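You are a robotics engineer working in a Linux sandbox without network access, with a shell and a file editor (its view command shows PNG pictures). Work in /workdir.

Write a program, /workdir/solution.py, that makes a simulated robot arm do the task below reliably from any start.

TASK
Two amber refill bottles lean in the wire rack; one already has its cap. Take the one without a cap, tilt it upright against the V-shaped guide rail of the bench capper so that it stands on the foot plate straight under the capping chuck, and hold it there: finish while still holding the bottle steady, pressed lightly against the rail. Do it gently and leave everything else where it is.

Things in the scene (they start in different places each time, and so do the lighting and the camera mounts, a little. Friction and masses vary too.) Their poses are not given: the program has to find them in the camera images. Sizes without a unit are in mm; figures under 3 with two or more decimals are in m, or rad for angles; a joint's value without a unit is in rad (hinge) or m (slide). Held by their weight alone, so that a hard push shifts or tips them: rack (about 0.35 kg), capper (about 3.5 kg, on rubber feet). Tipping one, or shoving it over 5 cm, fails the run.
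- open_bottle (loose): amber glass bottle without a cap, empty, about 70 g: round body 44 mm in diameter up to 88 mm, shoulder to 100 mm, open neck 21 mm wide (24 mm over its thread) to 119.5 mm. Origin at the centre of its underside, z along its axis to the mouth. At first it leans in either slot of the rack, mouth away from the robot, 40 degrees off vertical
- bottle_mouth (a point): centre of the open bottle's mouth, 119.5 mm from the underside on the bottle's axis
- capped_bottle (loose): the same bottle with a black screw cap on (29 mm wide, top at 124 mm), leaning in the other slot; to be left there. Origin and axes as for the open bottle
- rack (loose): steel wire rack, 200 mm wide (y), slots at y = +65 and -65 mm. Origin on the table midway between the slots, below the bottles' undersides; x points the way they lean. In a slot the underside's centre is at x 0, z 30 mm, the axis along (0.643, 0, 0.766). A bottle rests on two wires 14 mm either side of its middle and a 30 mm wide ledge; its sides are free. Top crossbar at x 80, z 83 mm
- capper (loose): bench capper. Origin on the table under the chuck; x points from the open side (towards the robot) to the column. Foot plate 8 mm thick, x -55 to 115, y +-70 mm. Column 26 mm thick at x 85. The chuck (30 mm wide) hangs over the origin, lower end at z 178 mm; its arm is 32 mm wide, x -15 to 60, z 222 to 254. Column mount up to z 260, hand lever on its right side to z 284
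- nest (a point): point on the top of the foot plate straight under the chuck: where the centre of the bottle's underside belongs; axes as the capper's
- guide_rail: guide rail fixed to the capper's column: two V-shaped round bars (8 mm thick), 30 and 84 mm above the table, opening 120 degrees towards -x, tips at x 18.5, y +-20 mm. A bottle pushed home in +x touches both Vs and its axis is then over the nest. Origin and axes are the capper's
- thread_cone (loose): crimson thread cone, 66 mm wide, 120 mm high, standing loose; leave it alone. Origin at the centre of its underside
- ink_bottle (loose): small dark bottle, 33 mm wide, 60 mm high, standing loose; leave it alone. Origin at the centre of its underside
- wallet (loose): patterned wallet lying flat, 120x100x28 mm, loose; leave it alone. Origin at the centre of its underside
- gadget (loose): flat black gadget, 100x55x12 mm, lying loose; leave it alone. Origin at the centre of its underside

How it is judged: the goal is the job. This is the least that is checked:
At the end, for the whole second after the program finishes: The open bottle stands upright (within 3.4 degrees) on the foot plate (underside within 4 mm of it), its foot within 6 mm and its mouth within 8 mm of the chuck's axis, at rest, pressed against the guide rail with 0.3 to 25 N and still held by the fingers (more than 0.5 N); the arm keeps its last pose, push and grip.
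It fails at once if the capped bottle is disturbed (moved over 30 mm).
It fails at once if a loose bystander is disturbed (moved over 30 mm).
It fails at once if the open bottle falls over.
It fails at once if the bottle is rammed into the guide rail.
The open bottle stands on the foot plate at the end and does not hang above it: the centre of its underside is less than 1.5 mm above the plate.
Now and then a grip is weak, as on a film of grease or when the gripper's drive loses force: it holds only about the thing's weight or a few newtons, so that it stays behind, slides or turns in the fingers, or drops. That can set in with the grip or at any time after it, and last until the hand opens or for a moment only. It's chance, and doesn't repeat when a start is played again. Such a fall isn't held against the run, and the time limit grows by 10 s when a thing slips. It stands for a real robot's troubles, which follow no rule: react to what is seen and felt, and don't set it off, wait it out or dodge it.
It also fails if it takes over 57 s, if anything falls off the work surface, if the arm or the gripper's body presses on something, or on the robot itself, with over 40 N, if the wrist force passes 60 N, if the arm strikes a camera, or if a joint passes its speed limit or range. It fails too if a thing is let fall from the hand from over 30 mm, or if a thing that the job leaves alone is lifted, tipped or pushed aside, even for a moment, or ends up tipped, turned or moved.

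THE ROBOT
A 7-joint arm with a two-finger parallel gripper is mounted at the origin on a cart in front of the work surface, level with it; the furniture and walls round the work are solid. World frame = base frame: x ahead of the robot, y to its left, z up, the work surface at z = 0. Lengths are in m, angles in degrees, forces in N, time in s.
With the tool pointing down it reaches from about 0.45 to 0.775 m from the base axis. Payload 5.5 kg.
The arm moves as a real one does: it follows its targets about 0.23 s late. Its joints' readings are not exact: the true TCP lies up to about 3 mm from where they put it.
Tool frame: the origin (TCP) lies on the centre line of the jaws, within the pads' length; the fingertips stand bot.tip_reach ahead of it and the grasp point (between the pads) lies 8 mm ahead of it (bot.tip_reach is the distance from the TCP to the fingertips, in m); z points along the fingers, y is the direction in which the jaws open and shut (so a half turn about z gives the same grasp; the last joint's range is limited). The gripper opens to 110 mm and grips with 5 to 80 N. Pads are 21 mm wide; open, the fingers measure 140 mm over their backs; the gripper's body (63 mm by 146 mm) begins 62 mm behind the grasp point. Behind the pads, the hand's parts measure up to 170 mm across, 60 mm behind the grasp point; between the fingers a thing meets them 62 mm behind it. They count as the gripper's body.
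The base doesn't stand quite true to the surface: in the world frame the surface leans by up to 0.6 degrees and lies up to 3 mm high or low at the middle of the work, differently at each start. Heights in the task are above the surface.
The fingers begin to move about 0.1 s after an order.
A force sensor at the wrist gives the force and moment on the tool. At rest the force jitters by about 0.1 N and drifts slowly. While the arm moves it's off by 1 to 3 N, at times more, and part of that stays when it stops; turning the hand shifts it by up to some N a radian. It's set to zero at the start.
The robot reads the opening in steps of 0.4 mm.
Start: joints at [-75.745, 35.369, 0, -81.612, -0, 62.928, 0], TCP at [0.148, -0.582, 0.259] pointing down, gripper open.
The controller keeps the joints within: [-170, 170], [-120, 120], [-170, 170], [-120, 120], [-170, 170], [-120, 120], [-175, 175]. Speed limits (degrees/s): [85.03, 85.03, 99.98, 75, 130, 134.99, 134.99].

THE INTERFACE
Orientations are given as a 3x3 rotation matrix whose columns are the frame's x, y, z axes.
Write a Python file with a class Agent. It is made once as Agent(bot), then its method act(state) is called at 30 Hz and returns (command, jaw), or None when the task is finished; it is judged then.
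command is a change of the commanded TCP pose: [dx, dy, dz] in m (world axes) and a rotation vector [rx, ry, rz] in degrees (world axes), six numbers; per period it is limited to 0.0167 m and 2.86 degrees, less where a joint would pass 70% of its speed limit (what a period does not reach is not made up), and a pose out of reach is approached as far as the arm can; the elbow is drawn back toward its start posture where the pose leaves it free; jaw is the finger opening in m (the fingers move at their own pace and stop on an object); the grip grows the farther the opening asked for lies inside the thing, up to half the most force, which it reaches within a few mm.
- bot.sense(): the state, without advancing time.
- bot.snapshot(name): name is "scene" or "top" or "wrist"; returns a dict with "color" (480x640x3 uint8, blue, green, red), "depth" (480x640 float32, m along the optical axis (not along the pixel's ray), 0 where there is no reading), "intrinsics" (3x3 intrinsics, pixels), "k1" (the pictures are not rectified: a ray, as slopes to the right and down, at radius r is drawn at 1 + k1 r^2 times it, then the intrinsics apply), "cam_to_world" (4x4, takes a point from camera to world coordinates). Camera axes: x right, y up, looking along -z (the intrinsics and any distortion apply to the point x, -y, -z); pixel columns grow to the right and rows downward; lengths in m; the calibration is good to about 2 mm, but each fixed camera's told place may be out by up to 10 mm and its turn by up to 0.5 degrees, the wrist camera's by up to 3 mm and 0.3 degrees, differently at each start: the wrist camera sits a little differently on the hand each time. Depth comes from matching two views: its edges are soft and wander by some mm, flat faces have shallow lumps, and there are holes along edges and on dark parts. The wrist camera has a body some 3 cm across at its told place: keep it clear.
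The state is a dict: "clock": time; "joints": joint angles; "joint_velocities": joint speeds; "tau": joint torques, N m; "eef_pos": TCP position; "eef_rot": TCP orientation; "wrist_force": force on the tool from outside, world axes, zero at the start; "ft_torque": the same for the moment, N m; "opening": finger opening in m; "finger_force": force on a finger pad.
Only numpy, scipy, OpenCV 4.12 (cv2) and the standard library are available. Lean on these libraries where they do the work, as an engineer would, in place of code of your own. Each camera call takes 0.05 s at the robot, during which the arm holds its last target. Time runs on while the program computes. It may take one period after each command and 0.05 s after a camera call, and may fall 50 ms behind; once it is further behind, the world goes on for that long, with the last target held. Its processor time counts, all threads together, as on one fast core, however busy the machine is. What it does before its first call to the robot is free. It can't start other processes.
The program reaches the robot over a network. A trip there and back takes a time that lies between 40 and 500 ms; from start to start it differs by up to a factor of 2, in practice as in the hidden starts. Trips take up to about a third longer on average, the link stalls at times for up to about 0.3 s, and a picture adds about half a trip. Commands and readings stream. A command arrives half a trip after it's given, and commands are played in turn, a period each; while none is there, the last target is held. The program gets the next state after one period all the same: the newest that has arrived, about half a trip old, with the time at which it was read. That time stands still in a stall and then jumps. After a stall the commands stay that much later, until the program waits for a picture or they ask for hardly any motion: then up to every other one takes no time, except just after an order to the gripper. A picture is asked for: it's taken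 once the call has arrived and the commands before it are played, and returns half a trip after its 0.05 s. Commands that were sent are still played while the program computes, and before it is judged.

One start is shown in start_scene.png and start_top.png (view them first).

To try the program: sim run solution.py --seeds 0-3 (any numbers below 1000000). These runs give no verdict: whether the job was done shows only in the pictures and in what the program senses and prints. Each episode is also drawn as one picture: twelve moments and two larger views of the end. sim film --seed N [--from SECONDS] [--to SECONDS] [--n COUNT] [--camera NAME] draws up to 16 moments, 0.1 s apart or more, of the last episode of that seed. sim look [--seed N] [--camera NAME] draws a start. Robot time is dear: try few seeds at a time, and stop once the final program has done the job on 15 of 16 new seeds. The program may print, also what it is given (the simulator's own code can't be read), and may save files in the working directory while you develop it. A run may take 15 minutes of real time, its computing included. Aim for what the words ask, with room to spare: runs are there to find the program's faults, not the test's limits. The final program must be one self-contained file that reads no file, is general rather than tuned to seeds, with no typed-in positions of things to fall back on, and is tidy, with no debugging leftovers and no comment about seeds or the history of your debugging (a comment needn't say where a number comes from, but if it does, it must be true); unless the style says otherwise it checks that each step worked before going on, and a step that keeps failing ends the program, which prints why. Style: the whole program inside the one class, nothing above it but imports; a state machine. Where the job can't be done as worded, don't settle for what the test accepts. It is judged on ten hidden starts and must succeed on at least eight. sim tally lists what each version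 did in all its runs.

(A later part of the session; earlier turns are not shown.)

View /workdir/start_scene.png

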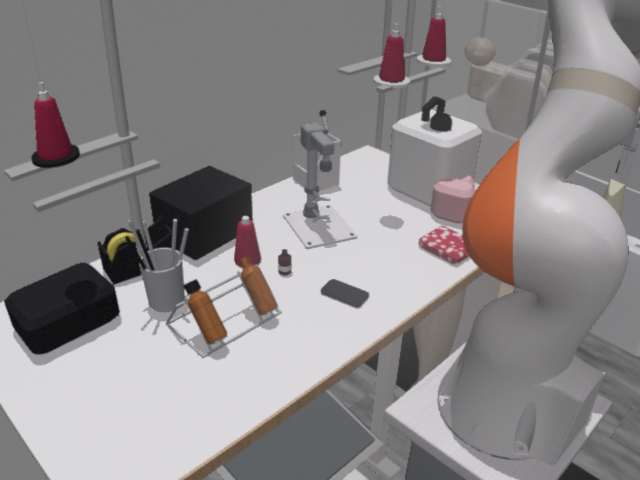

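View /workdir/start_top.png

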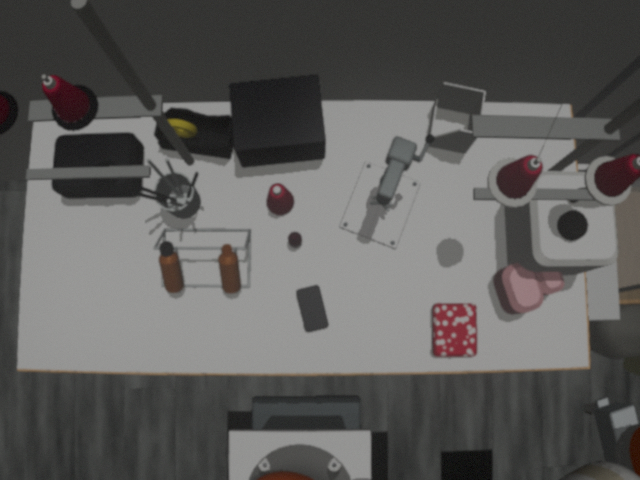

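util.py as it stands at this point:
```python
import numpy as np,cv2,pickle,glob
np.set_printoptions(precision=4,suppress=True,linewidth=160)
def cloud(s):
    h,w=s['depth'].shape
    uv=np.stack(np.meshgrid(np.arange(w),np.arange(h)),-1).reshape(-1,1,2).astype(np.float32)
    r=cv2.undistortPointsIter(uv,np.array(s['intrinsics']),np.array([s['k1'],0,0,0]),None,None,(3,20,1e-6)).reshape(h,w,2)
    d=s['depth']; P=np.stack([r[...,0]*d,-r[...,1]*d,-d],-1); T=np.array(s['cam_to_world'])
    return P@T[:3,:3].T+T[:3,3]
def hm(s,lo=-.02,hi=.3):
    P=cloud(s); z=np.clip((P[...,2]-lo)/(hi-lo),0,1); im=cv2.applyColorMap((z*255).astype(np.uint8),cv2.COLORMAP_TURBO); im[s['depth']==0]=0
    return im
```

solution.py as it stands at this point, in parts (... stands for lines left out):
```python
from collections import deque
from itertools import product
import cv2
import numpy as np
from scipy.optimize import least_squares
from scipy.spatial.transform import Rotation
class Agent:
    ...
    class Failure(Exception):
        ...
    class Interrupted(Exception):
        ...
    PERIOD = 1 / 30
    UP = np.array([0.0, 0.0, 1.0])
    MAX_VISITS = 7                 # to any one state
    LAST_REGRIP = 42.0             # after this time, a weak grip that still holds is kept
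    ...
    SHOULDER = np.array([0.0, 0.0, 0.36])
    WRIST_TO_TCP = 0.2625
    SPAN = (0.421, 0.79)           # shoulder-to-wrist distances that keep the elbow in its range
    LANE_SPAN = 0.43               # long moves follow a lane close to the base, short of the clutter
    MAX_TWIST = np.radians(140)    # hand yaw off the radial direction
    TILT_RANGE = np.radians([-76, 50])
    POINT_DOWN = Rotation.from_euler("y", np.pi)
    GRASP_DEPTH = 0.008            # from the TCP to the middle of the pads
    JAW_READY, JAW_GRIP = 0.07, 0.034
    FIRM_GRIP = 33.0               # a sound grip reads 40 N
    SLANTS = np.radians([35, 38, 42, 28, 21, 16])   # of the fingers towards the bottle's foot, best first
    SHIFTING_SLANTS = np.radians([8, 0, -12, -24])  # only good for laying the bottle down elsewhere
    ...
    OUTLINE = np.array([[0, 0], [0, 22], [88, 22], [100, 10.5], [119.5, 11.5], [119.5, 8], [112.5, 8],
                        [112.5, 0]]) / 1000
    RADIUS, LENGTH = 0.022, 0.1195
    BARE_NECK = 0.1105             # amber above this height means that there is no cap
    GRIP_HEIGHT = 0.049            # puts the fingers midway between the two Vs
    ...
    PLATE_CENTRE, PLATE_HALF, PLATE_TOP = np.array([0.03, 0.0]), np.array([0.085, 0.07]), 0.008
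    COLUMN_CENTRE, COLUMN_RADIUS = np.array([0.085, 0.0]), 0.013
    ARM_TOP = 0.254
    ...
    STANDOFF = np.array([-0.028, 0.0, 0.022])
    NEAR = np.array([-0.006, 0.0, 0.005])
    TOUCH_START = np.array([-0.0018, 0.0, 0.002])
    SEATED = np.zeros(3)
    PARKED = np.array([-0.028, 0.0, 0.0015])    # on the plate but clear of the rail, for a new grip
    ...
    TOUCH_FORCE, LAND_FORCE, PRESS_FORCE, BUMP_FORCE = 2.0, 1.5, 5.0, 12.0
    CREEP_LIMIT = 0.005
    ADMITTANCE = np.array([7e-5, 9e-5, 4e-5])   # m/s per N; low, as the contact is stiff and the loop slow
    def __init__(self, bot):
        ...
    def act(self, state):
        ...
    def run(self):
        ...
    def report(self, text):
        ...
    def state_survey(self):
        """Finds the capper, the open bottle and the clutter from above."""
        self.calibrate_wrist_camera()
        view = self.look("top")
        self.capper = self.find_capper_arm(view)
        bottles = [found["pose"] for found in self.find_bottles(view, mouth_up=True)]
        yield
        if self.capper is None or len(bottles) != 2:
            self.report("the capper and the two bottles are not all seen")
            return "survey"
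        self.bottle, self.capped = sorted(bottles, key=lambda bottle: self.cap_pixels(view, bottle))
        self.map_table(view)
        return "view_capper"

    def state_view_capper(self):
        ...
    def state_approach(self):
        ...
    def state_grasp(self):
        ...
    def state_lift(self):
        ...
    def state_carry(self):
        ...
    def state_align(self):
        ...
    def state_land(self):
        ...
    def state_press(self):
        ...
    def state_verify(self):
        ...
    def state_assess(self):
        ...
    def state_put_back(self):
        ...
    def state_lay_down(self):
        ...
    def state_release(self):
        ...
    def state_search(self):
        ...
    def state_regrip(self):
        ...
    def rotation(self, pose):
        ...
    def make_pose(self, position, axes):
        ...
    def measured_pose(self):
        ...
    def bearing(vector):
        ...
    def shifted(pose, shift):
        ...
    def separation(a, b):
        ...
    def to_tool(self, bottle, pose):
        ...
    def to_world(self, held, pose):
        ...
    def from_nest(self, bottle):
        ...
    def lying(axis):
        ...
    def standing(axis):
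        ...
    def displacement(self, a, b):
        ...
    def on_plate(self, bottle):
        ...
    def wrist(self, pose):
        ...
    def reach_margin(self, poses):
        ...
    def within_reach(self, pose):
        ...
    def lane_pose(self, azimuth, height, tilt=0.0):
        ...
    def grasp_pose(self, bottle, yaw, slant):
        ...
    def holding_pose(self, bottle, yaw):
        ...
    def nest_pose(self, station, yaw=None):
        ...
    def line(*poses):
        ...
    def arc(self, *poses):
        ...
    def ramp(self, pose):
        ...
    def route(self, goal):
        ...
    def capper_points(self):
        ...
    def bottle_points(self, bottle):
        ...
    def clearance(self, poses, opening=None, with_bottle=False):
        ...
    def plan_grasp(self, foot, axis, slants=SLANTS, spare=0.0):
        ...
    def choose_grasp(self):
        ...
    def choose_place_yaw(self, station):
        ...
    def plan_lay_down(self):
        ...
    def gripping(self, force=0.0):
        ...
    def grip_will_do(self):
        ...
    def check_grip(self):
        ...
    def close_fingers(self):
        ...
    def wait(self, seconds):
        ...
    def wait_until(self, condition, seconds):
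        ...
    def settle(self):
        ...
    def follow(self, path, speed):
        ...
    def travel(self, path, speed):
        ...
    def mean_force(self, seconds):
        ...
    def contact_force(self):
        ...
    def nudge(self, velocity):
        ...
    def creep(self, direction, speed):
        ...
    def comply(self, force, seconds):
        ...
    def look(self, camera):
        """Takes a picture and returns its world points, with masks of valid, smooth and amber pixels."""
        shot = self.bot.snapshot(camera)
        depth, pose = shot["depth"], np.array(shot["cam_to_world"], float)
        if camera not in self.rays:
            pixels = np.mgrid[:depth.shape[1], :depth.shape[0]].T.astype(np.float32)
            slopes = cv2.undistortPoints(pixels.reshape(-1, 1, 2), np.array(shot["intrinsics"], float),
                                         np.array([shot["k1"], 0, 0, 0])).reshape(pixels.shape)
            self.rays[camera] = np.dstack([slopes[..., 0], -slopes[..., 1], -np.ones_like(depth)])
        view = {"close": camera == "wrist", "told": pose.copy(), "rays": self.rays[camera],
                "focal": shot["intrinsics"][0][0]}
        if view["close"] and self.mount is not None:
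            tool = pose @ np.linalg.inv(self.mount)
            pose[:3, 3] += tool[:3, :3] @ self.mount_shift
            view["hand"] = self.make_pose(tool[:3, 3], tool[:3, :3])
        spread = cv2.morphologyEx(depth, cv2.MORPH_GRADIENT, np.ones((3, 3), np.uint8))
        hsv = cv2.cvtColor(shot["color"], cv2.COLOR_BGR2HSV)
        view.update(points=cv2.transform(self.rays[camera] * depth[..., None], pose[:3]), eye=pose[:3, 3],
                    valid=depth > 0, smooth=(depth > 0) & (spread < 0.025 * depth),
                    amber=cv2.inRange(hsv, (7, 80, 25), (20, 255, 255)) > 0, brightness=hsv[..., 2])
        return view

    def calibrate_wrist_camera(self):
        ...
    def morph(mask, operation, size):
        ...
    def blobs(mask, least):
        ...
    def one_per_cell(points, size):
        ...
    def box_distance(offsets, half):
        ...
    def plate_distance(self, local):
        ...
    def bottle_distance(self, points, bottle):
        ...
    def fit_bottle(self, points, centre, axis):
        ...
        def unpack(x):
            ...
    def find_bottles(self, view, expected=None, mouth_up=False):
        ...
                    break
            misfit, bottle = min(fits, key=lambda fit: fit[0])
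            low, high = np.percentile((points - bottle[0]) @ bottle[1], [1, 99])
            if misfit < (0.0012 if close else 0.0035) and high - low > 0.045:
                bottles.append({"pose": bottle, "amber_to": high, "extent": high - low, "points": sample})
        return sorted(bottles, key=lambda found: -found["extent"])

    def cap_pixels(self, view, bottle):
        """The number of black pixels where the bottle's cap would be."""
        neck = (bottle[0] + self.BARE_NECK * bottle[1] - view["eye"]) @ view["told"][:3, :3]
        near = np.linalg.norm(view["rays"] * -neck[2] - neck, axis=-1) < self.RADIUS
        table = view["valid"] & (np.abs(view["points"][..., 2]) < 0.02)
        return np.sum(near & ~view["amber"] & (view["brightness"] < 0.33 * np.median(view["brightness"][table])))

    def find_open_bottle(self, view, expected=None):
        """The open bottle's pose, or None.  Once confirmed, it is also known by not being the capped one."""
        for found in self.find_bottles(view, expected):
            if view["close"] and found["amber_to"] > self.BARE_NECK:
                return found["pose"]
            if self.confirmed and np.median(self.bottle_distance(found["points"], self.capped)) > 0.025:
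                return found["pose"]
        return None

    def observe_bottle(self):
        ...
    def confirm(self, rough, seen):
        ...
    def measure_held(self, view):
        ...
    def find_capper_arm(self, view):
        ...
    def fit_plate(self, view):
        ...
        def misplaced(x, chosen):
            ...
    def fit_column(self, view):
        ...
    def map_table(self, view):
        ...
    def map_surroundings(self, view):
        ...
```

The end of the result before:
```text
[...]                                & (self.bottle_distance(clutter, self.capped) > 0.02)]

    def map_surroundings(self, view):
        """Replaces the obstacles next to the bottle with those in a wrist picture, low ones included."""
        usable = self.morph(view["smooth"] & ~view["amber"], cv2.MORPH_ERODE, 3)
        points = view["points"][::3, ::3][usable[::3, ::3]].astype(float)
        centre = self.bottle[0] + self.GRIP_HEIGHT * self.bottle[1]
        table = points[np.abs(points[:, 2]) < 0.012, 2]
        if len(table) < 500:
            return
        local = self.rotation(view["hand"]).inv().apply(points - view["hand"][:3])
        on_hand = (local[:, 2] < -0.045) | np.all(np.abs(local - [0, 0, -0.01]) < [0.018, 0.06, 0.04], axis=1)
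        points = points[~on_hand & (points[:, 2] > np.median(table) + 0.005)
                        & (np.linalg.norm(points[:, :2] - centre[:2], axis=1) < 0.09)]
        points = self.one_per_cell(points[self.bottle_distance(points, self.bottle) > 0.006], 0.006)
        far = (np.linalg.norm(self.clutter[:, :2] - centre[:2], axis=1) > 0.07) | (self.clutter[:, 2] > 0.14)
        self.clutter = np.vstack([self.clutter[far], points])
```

```bash
cd /workdir; python3 - <<'E'
from util import *
from solution import Agent
rows=[]
for f in sorted(glob.glob('d/r*.pkl')):
    d=pickle.load(open(f,'rb')); sh=d['shots'][1][2]
    class B:
        def snapshot(s,n): return sh
    a=Agent(B()); v=a.look('top'); hsv=cv2.cvtColor(sh['color'],cv2.COLOR_BGR2HSV); o=[]
    for x in a.find_bottles(v,mouth_up=True):
        b=x['pose']; neck=(b[0]+.1105*b[1]-v['eye'])@v['told'][:3,:3]; near=np.linalg.norm(v['rays']*-neck[2]-neck,axis=-1)<.022
        c=(b[0]+.05*b[1]-v['eye'])@v['told'][:3,:3]; body=np.linalg.norm(v['rays']*-c[2]-c,axis=-1)<.015
        o.append((int(np.percentile(v['brightness'][near&~v['amber']],25)),int(np.percentile(hsv[...,1][body],10))))
    w=d['shots'][3][2]['color']; h=cv2.cvtColor(w,cv2.COLOR_BGR2HSV); m=cv2.erode(cv2.inRange(h,(7,45,25),(20,255,255)),np.ones((9,9)))>0
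    print(f[-10:],o,'wrist S',np.percentile(h[...,1][m],[2,10,50]))
    if '445.69' in f or '774.59' in f: rows.append(np.hstack([cv2.resize(sh['color'][190:330,120:300],(617,480)),w]))
cv2.imwrite('m.png',np.vstack(rows))
E
```

View /workdir/m.png

```text
489.70.pkl [(121, 174), (13, 173)] wrist S [103. 117. 140.]
501.55.pkl [(104, 202), (12, 204)] wrist S [ 85. 102. 133.]
902.25.pkl [(120, 193), (12, 192)] wrist S [124. 139. 157.]
908.44.pkl [(87, 190), (15, 194)] wrist S [112. 130. 152.]
917.89.pkl [(105, 194), (17, 189)] wrist S [108. 123. 140.]
948.84.pkl [(112, 193), (14, 190)] wrist S [118. 131. 151.]
449.52.pkl [(117, 202), (16, 196)] wrist S [118. 138. 159.]
640.05.pkl [(120, 203), (15, 201)] wrist S [ 92. 106. 128.]
644.24.pkl [(120, 203), (15, 201)] wrist S [ 92. 106. 128.]
867.20.pkl [(107, 119), (47, 118)] wrist S [131. 140. 155.]
038.07.pkl [(120, 203), (15, 201)] wrist S [ 93. 106. 128.]
113.10.pkl [(116, 181), (13, 191)] wrist S [127. 139. 156.]
127.33.pkl [(104, 199), (15, 198)] wrist S [125. 139. 156.]
338.08.pkl [(94, 201), (17, 201)] wrist S [ 88. 110. 135.]
431.41.pkl [(104, 199), (15, 198)] wrist S [125. 139. 156.]
434.91.pkl [(104, 114), (42, 116)] wrist S [ 98. 113. 132.]
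450.18.pkl [(116, 181), (13, 191)] wrist S [127. 139. 156.]
687.36.pkl [(116, 181), (13, 191)] wrist S [127. 139. 156.]
769.13.pkl [(102, 190), (13, 193)] wrist S [120. 133. 153.]
770.95.pkl [(105, 195), (16, 199)] wrist S [111. 128. 148.]
774.59.pkl [(102, 88), (51, 75)] wrist S [122. 138. 156.]
796.76.pkl [(115, 190), (16, 194)] wrist S [127. 138. 155.]
850.70.pkl [(128, 99), (46, 97)] wrist S [110. 122. 146.]
864.79.pkl [(86, 157), (33, 148)] wrist S [123. 138. 155.]
868.32.pkl [(114, 197), (13, 196)] wrist S [124. 137. 155.]
892.68.pkl [(105, 199), (14, 197)] wrist S [111. 130. 153.]
337.63.pkl [(94, 112), (35, 131)] wrist S [106. 128. 153.]
445.69.pkl [(66, 61), (115, 112)] wrist S [123. 139. 156.]
539.61.pkl [(110, 189), (11, 184)] wrist S [102. 114. 135.]
657.82.pkl [(116, 185), (14, 190)] wrist S [ 90. 103. 123.]
```

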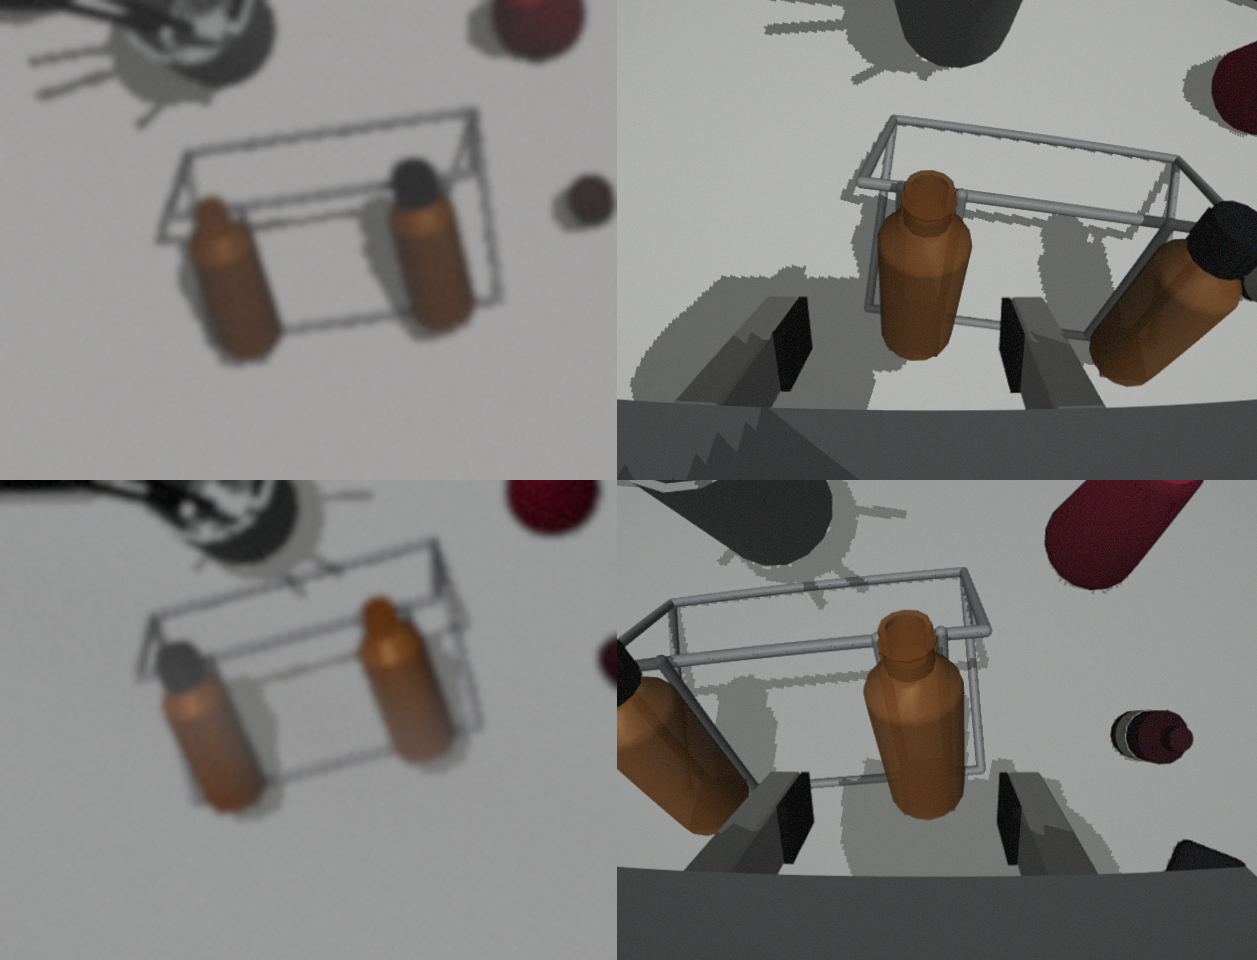

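```bash
cd /workdir; python3 - <<'E'
s=open('solution.py').read()
def rep(a,b):
    global s
    assert s.count(a)==1,a
    s=s.replace(a,b)
def between(a,b,new):
    global s
    i=s.index(a); j=s.index(b,i); s=s[:i]+new+s[j:]
between("    def cap_pixels","    def find_open_bottle",'''    def neck_brightness(self, view, bottle):
        """How bright the darker part of the picture is round a bottle's neck; a black cap makes it low."""
        neck = (bottle[0] + self.BARE_NECK * bottle[1] - view["eye"]) @ view["told"][:3, :3]
        near = np.linalg.norm(view["rays"] * -neck[2] - neck, axis=-1) < self.RADIUS
        return np.percentile(view["brightness"][near & ~view["amber"]], 25)

''')
rep('''self.bottle, self.capped = sorted(bottles, key=lambda bottle: self.cap_pixels(view, bottle))''','''self.capped, self.bottle = sorted(bottles, key=lambda bottle: self.neck_brightness(view, bottle))''')
rep('''        hsv = cv2.cvtColor(shot["color"], cv2.COLOR_BGR2HSV)
''','''        sample = shot["color"][::8, ::8].reshape(-1, 3) + 1.0
        tint = np.median(sample / sample.mean(axis=1, keepdims=True), axis=0)   # most of the scene is grey
        hsv = cv2.cvtColor(cv2.transform(shot["color"], np.diag(1 / tint)), cv2.COLOR_BGR2HSV)
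        amber = cv2.inRange(hsv, (7, 90, 25), (20, 255, 255)) | cv2.inRange(hsv, (7, 48, 60), (20, 255, 255))
''')
rep('''amber=cv2.inRange(hsv, (7, 80, 25), (20, 255, 255)) > 0, brightness''','''amber=amber > 0, brightness''')
rep('''spread < 0.025 * depth),
                    amber=amber > 0, brightness=hsv[..., 2])''','''spread < 0.025 * depth), amber=amber > 0,
                    brightness=hsv[..., 2])''')
rep('''"""Takes a picture and returns its world points, with masks of valid, smooth and amber pixels."""''','''"""Takes a picture and returns its world points, with masks of valid, smooth and amber pixels."""''')
rep('''(7, 48, 60), (20, 255, 255))
''','''(7, 48, 60), (20, 255, 255))
''')
rep('''        amber = cv2.inRange(hsv, (7, 90''','''        # Amber is either deep, or pale but bright, as under glare.
        amber = cv2.inRange(hsv, (7, 90''')
open('solution.py','w').write(s)
E
python3 - <<'E'
from util import *
from solution import Agent
ims=[]
for f in sorted(glob.glob('d/r*.pkl'))[2:]:
    d=pickle.load(open(f,'rb')); S=d['shots']
    class B:
        def snapshot(s,n): return S[s.k][2]
    b=B(); a=Agent(b); b.k=0; a.state=d['log'][0][0]; a.calibrate_wrist_camera(); b.k=1; v=a.look('top')
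    o=[(int(a.neck_brightness(v,x['pose'])),round(float(x['pose'][1][2]),2)) for x in a.find_bottles(v,mouth_up=True)]
    b.k=3; w=a.look('wrist'); r=[(round(float(x['amber_to']),3),round(float(np.degrees(np.arccos(x['pose'][1][2]))),1)) for x in a.find_bottles(w)]
    b.k=len(S)-1; u=a.look(S[-1][0]); e=''
    if S[-1][4] is not None and u['close']:
        a.capper=d['capper']; a.held=S[-1][4]; c=a.fit_plate(u); e=(round(a.measure_held(u)*1e3,1),c is not None and np.degrees(np.arccos(min(1,c[1][:,2]@a.capper[1][:,2]))).round(2))
    print(f[-10:],o,r,e)
    if any(k in f for k in('445.69','774.59','864.79','338.08')): ims.append(np.hstack([cv2.resize(np.where(x['amber'][...,None],np.uint8([0,255,0]),S[k][2]['color']),(480,360)) for x,k in((v,1),(w,3),(u,-1))]))
cv2.imwrite('m.png',np.vstack(ims))
E
```

View /workdir/m.png

```text
902.25.pkl [(123, 0.78), (11, 0.77)] [(0.119, 39.8), (0.098, 39.8)] (np.float64(0.2), np.float64(0.02))
908.44.pkl [(91, 0.8), (15, 0.81)] [(0.119, 39.3), (0.081, 141.1)] (np.float64(0.1), np.float64(0.02))
917.89.pkl [(112, 0.79), (17, 0.77)] [(0.119, 40.4), (0.098, 40.6)] (np.float64(0.3), np.float64(0.01))
948.84.pkl [(122, 0.79), (14, 0.78)] [(0.119, 39.9), (0.098, 39.7)] (np.float64(0.3), np.float64(0.01))
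449.52.pkl [(127, 0.76), (16, 0.75)] [(0.119, 40.0), (0.088, 140.1)] (np.float64(0.4), np.float64(0.03))
640.05.pkl [(129, 0.74), (15, 0.74)] [(0.119, 40.1), (0.098, 39.7)] (np.float64(0.3), np.float64(0.0))
644.24.pkl [(129, 0.74), (15, 0.74)] [(0.119, 40.1), (0.098, 39.7)] (np.float64(0.3), np.float64(0.07))
867.20.pkl [(111, 0.78), (47, 0.71)] [(0.119, 40.3), (0.099, 40.4)] (np.float64(0.1), np.float64(0.02))
038.07.pkl [(129, 0.74), (15, 0.74)] [(0.119, 40.1), (0.098, 40.0)] (np.float64(0.5), np.float64(0.0))
113.10.pkl [(118, 0.75), (13, 0.8)] [(0.119, 39.6), (0.098, 39.6)] 
127.33.pkl [(105, 0.79), (16, 0.68)] [(0.119, 39.3), (0.098, 39.3)] 
338.08.pkl [(93, 0.78), (17, 0.75)] [(0.119, 39.7), (0.098, 39.6)] 
431.41.pkl [(105, 0.79), (16, 0.68)] [(0.119, 39.3), (0.098, 39.3)] (np.float64(0.1), np.float64(0.0))
434.91.pkl [(111, 0.81), (42, 0.77)] [(0.119, 39.9), (0.098, 39.9)] (np.float64(0.8), np.float64(0.02))
450.18.pkl [(118, 0.75), (13, 0.8)] [(0.119, 39.7), (0.098, 39.5)] 
687.36.pkl [(118, 0.75), (13, 0.8)] [(0.119, 39.7), (0.099, 39.5)] (np.float64(0.1), np.float64(0.0))
769.13.pkl [(97, 0.8), (13, 0.78)] [(0.119, 39.8), (0.088, 140.2)] (np.float64(0.2), np.float64(0.01))
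770.95.pkl [(105, 0.8), (16, 0.84)] [(0.119, 39.6), (0.089, 140.5)] (np.float64(0.6), np.float64(0.03))
774.59.pkl [(107, 0.78), (50, 0.77)] [(0.119, 40.4), (0.098, 40.5)] (np.float64(0.1), np.float64(0.02))
796.76.pkl [(124, 0.77), (16, 0.73)] [(0.119, 40.0), (0.098, 40.1)] (np.float64(0.3), np.float64(0.01))
850.70.pkl [(130, 0.77), (46, 0.76)] [(0.119, 40.4), (0.088, 140.5)] (np.float64(0.2), np.float64(0.02))
864.79.pkl [(88, 0.8), (33, 0.72)] [(0.119, 40.1), (0.099, 40.0)] (np.float64(0.1), np.float64(0.02))
868.32.pkl [(117, 0.8), (13, 0.82)] [(0.119, 39.3), (0.098, 39.3)] (np.float64(0.1), np.float64(0.01))
892.68.pkl [(106, 0.73), (14, 0.75)] [(0.119, 39.3), (0.098, 39.4)] (np.float64(0.5), np.float64(0.02))
337.63.pkl [(98, 0.77), (35, 0.81)] [(0.119, 39.8), (0.098, 39.7)] (np.float64(0.6), np.float64(0.04))
445.69.pkl [(124, 0.76), (66, 0.84)] [(0.119, 39.9), (0.098, 39.9)] (np.float64(0.3), np.float64(0.01))
539.61.pkl [(114, 0.78), (11, 0.78)] [(0.119, 39.8), (0.098, 39.7)] (np.float64(0.3), np.float64(0.02))
657.82.pkl [(128, 0.76), (14, 0.8)] [(0.119, 40.2), (0.098, 39.9)] (np.float64(0.3), np.float64(0.01))
```

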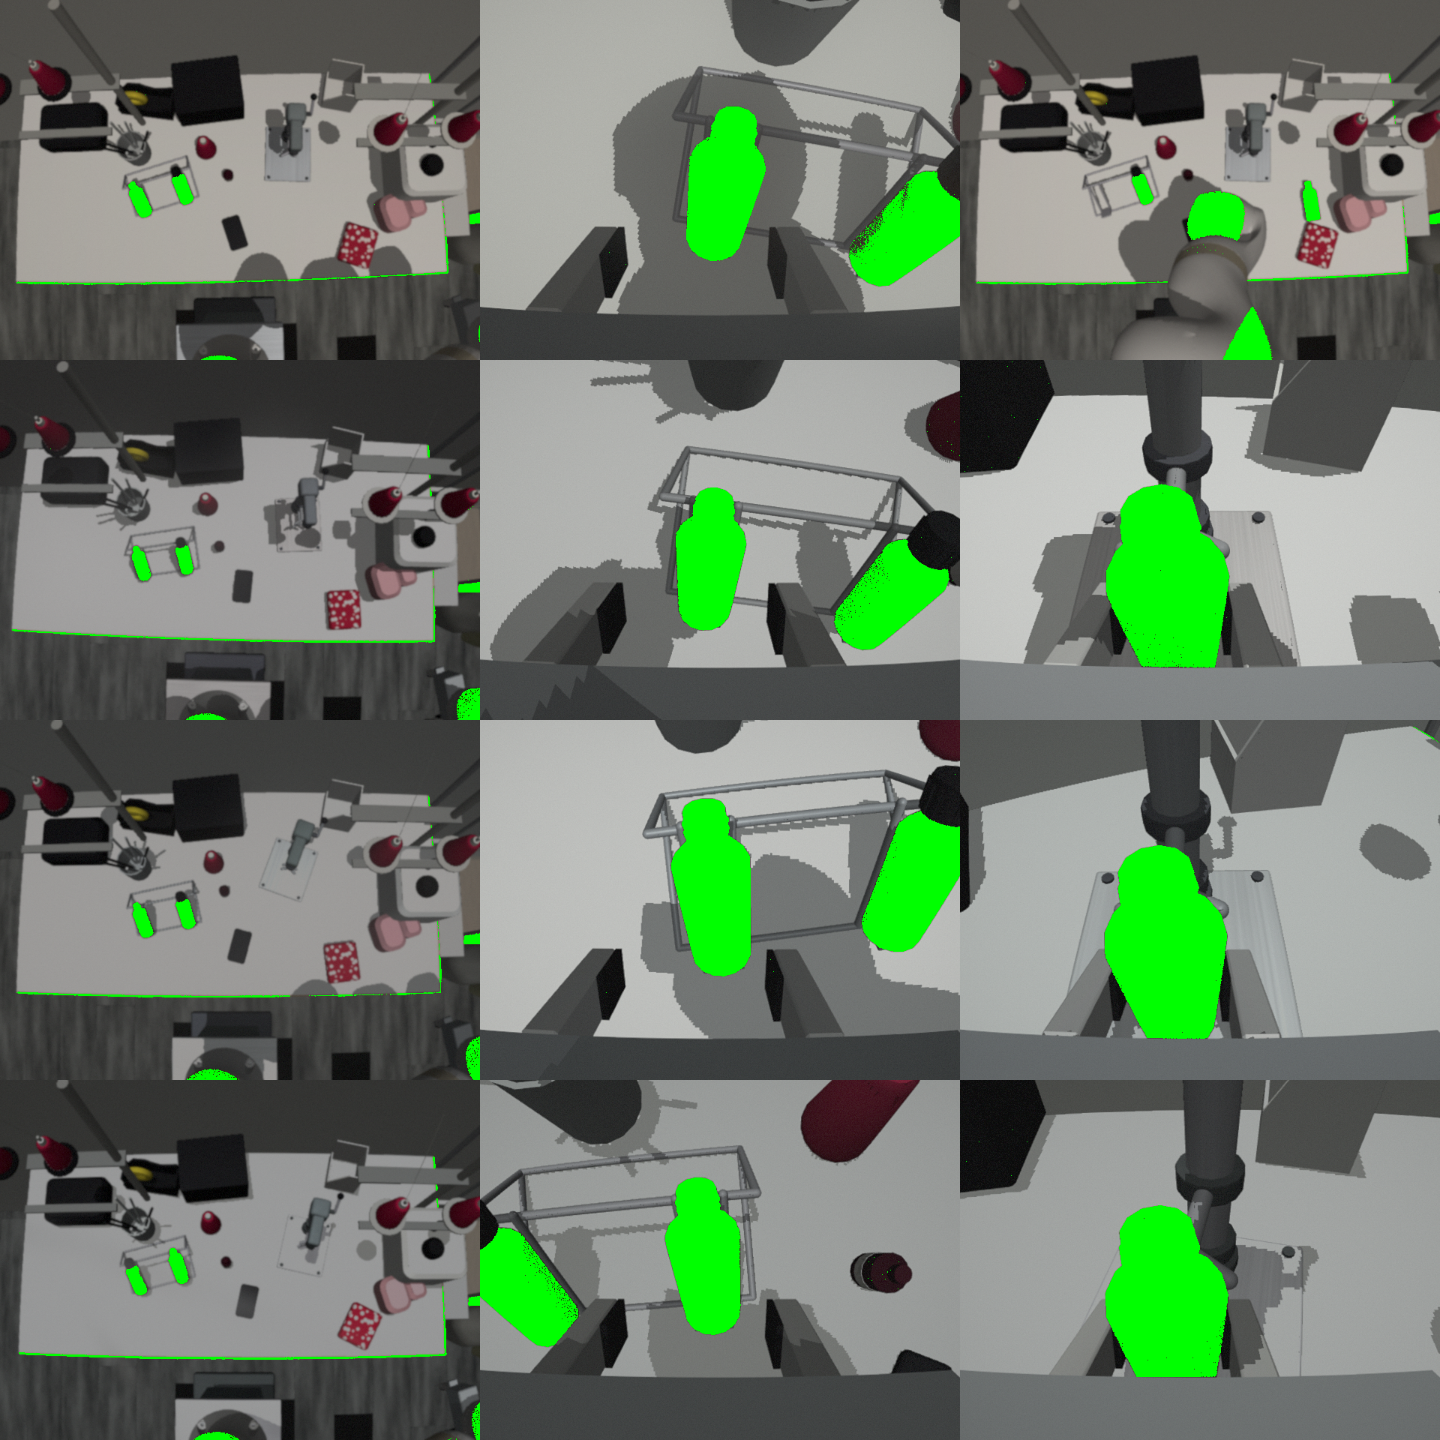

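```bash
cd /workdir; sed -i 's/(7, 90, 25)/(7, 80, 25)/' solution.py; awk 'length>120{print FILENAME": "FNR}' solution.py; python3 -m pyflakes solution.py 2>/dev/null; md5sum solution.py; sim run solution.py --seeds 500-515 > final.log; grep -vE "  (survey|view_capper|approach|grasp|lift|carry|align|land|press|verify)$|printed|drawn" final.log
```

```text
81577b79753de595220e86d50407cda9  solution.py
seed 500: ran (31.77 s, 0.28 s of it while the program computed)
  peaks (forces smoothed over 0.04 s; joint_speed as a share of its limit): {'wrist_N': 5.04, 'joint_speed': 0.43}
     30.4 s  foot [0.3 0.  0.4] mm from the nest, lean 0.1 deg, force [-4.4 -0.1  2. ] N, grip 40 N
     30.4 s  done
seed 501: ran (34.17 s, 0.36 s of it while the program computed)
  peaks (forces smoothed over 0.04 s; joint_speed as a share of its limit): {'wrist_N': 5.63, 'joint_speed': 0.42}
     32.7 s  foot [ 0.6 -0.4  0.7] mm from the nest, lean 0.2 deg, force [-4.5 -0.5  2.1] N, grip 40 N
     32.7 s  done
seed 502: ran (33.89 s, 0.45 s of it while the program computed)
  peaks (forces smoothed over 0.04 s; joint_speed as a share of its limit): {'wrist_N': 4.98, 'joint_speed': 0.42}
     32.4 s  foot [ 0.5 -0.7  0.6] mm from the nest, lean 0.4 deg, force [-4.6 -0.4  2.1] N, grip 40 N
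     32.4 s  done
seed 503: ran (34.09 s, 0.51 s of it while the program computed)
  peaks (forces smoothed over 0.04 s; joint_speed as a share of its limit): {'wrist_N': 4.68, 'joint_speed': 0.42}
     32.7 s  foot [-0.  -0.2  0.9] mm from the nest, lean 0.1 deg, force [-4.6 -0.   2.1] N, grip 40 N
     32.7 s  done
seed 504: ran (32.72 s, 0.36 s of it while the program computed)
  peaks (forces smoothed over 0.04 s; joint_speed as a share of its limit): {'wrist_N': 5.05, 'joint_speed': 0.44}
     31.3 s  foot [ 0.4 -0.3  0.4] mm from the nest, lean 0.1 deg, force [-4.6 -0.1  2. ] N, grip 40 N
     31.3 s  done
seed 505: ran (33.56 s, 0.48 s of it while the program computed)
  peaks (forces smoothed over 0.04 s; joint_speed as a share of its limit): {'wrist_N': 5.09, 'joint_speed': 0.42}
     32.2 s  foot [0.5 0.1 0.8] mm from the nest, lean 0.3 deg, force [-4.3 -0.3  2.1] N, grip 40 N
     32.2 s  done
seed 506: ran (33.01 s, 0.45 s of it while the program computed)
  peaks (forces smoothed over 0.04 s; joint_speed as a share of its limit): {'wrist_N': 4.55, 'joint_speed': 0.5}
     31.6 s  foot [ 0.3 -0.4  0.6] mm from the nest, lean 0.0 deg, force [-4.3 -0.8  1.9] N, grip 40 N
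     31.6 s  done
seed 507: ran (35.38 s, 0.34 s of it while the program computed)
  peaks (forces smoothed over 0.04 s; joint_speed as a share of its limit): {'wrist_N': 4.45, 'joint_speed': 0.52}
     34.0 s  foot [ 0.5 -0.6  0.7] mm from the nest, lean 0.2 deg, force [-4.  -0.9  2.1] N, grip 40 N
     34.0 s  done
seed 508: ran (35.06 s, 0.47 s of it while the program computed)
  peaks (forces smoothed over 0.04 s; joint_speed as a share of its limit): {'wrist_N': 4.89, 'joint_speed': 0.42}
     33.7 s  foot [ 0.9 -0.4  0.1] mm from the nest, lean 0.1 deg, force [-4.6 -0.6  2.2] N, grip 40 N
     33.7 s  done
seed 509: ran (34.49 s, 0.45 s of it while the program computed)
  peaks (forces smoothed over 0.04 s; joint_speed as a share of its limit): {'wrist_N': 5.26, 'joint_speed': 0.47}
     33.1 s  foot [ 0.3 -0.6  0.9] mm from the nest, lean 0.2 deg, force [-4.2 -0.8  2. ] N, grip 40 N
     33.1 s  done
seed 510: ran (34.44 s, 0.2 s of it while the program computed)
  peaks (forces smoothed over 0.04 s; joint_speed as a share of its limit): {'wrist_N': 5.16, 'joint_speed': 0.49}
     33.0 s  foot [0.3 0.1 0.6] mm from the nest, lean 0.3 deg, force [-4.6 -0.3  2.1] N, grip 40 N
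     33.0 s  done
seed 511: ran (34.03 s, 0.54 s of it while the program computed)
  peaks (forces smoothed over 0.04 s; joint_speed as a share of its limit): {'wrist_N': 4.94, 'joint_speed': 0.43}
     32.6 s  foot [ 0.2 -0.3  0.8] mm from the nest, lean 0.0 deg, force [-4.4 -0.8  2.4] N, grip 40 N
     32.6 s  done
seed 512: ran (32.9 s, 0.21 s of it while the program computed)
  peaks (forces smoothed over 0.04 s; joint_speed as a share of its limit): {'wrist_N': 4.28, 'joint_speed': 0.45}
     31.5 s  foot [0.3 0.1 0.6] mm from the nest, lean 0.3 deg, force [-4.5 -0.3  1.9] N, grip 40 N
     31.5 s  done
seed 513: ran (34.12 s, 0.14 s of it while the program computed)
  peaks (forces smoothed over 0.04 s; joint_speed as a share of its limit): {'wrist_N': 4.26, 'joint_speed': 0.47}
     32.7 s  foot [0.1 0.5 0.3] mm from the nest, lean 0.1 deg, force [-4.   1.2  1.9] N, grip 40 N
     32.7 s  done
seed 514: ran (35.32 s, 0.28 s of it while the program computed)
  peaks (forces smoothed over 0.04 s; joint_speed as a share of its limit): {'wrist_N': 4.63, 'joint_speed': 0.45}
     33.9 s  foot [0.5 0.1 0.5] mm from the nest, lean 0.2 deg, force [-4.6 -0.3  2.2] N, grip 40 N
     33.9 s  done
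seed 515: ran (34.89 s, 0.15 s of it while the program computed)
  peaks (forces smoothed over 0.04 s; joint_speed as a share of its limit): {'wrist_N': 5.5, 'joint_speed': 0.43}
     33.4 s  foot [ 0.7 -0.5  0.4] mm from the nest, lean 0.3 deg, force [-4.6 -0.1  2.1] N, grip 40 N
     33.4 s  done
16 run
```

```bash
cd /workdir; python3 - <<'E'
import cv2,numpy as np,re
fs=re.findall(r'picture: (\S+)',open('final.log').read()); ims=[]
for f in fs:
    im=cv2.imread(f)[675:]; w=cv2.resize(im[:,150:400],(150,270)); t=cv2.resize(im[110:330,730:1090],(442,270)); x=np.hstack([w,t]); cv2.putText(x,f[-7:-4],(5,20),0,.6,(255,0,0),2); ims.append(x)
ims+=[ims[0]*0]*2
cv2.imwrite('m.png',np.vstack([np.hstack(ims[i:i+3]) for i in range(0,18,3)]))
E
grep -cE " approach$" final.log; sim tally | tail -25; md5sum solution.py; grep -n "print\|open(" solution.py
```

View /workdir/m.png

```text
16
version 1, probe.py: 4 runs, on seeds 0-3; peak wrist force 0 N, highest fall 0 mm, largest shift of a thing to be left alone 0 mm
version 2, probe.py: 2 runs, on seeds 0-1; peak wrist force 0 N, highest fall 0 mm, largest shift of a thing to be left alone 0 mm
version 3, probe.py: 2 runs, on seeds 0-1; peak wrist force 1 N, highest fall 0 mm, largest shift of a thing to be left alone 0 mm
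version 4, dev.py: 6 runs, on seeds 0-5; peak wrist force 27 N, highest fall 1 mm, largest shift of a thing to be left alone 9 mm
version 5, inj.py: 2 runs, on seeds 6-7; peak wrist force 11 N, highest fall 61 mm, largest shift of a thing to be left alone 12 mm
version 6, inj.py: 13 runs, on seeds 8-14,104; peak wrist force 24 N, highest fall 71 mm, largest shift of a thing to be left alone 6 mm
version 7, dev.py: 9 runs, on seeds 20-27,131; peak wrist force 6 N, highest fall 1 mm, largest shift of a thing to be left alone 0 mm
version 8, sv.py: 40 runs, on seeds 100-139; peak wrist force 0 N, highest fall 0 mm, largest shift of a thing to be left alone 0 mm
version 9, swap.py: 2 runs, on seeds 115,122; peak wrist force 5 N, highest fall 0 mm, largest shift of a thing to be left alone 0 mm
version 10, sv.py: 30 runs, on seeds 140-169; peak wrist force 0 N, highest fall 0 mm, largest shift of a thing to be left alone 0 mm
version 11, solution.py as it stands: 16 runs, on seeds 500-515; peak wrist force 6 N, highest fall 0 mm, largest shift of a thing to be left alone 1 mm
81577b79753de595220e86d50407cda9  solution.py
130:        print(f"{self.state['clock']:5.1f} s  {text}")
```

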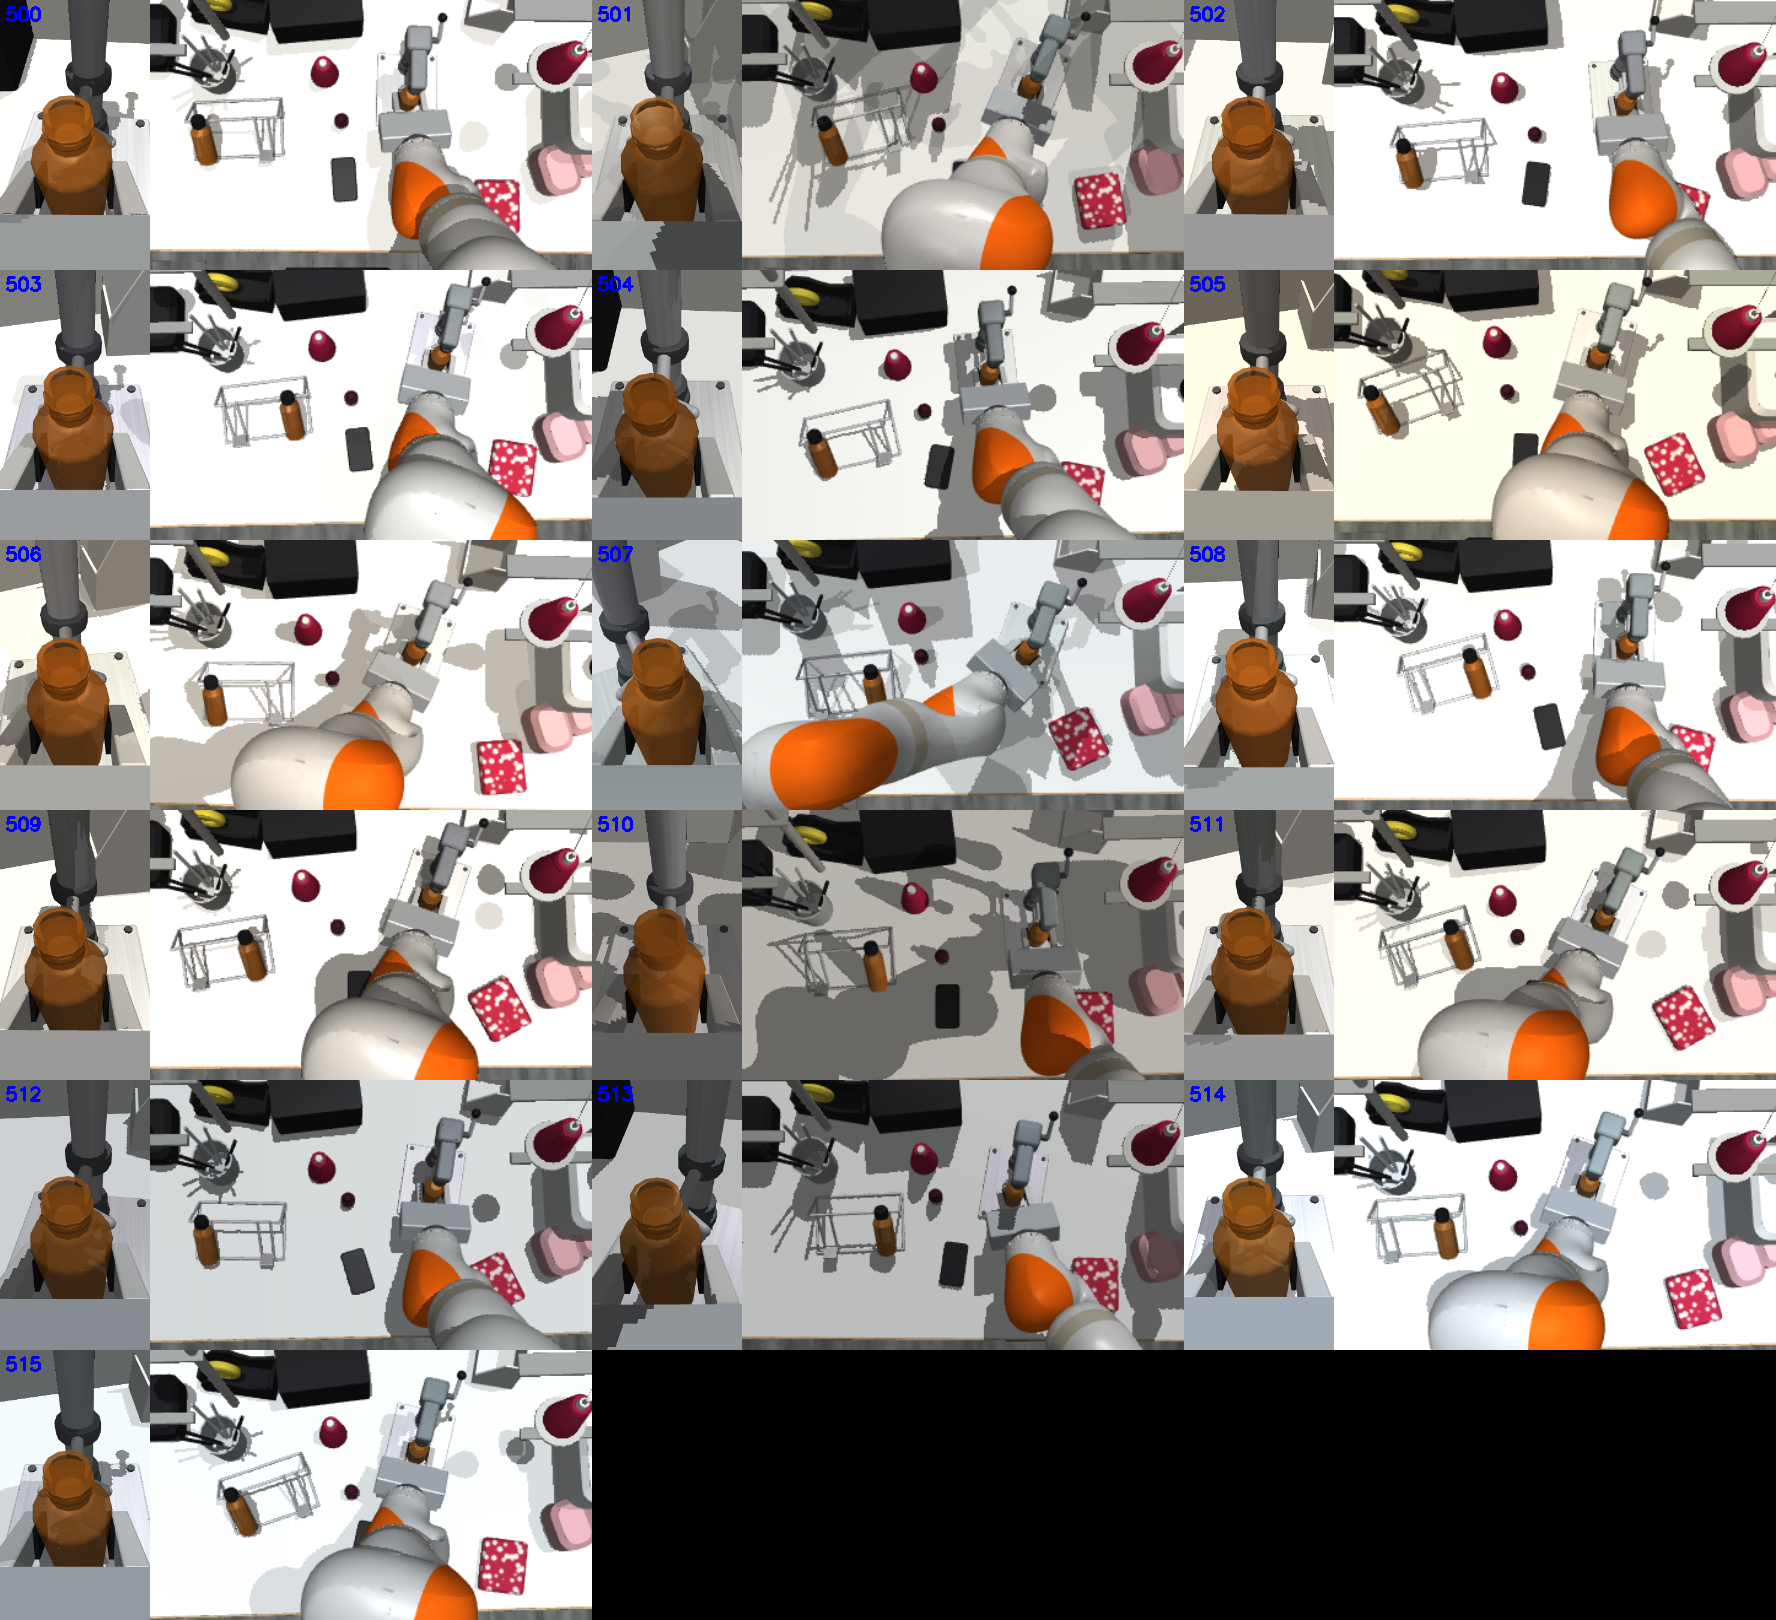

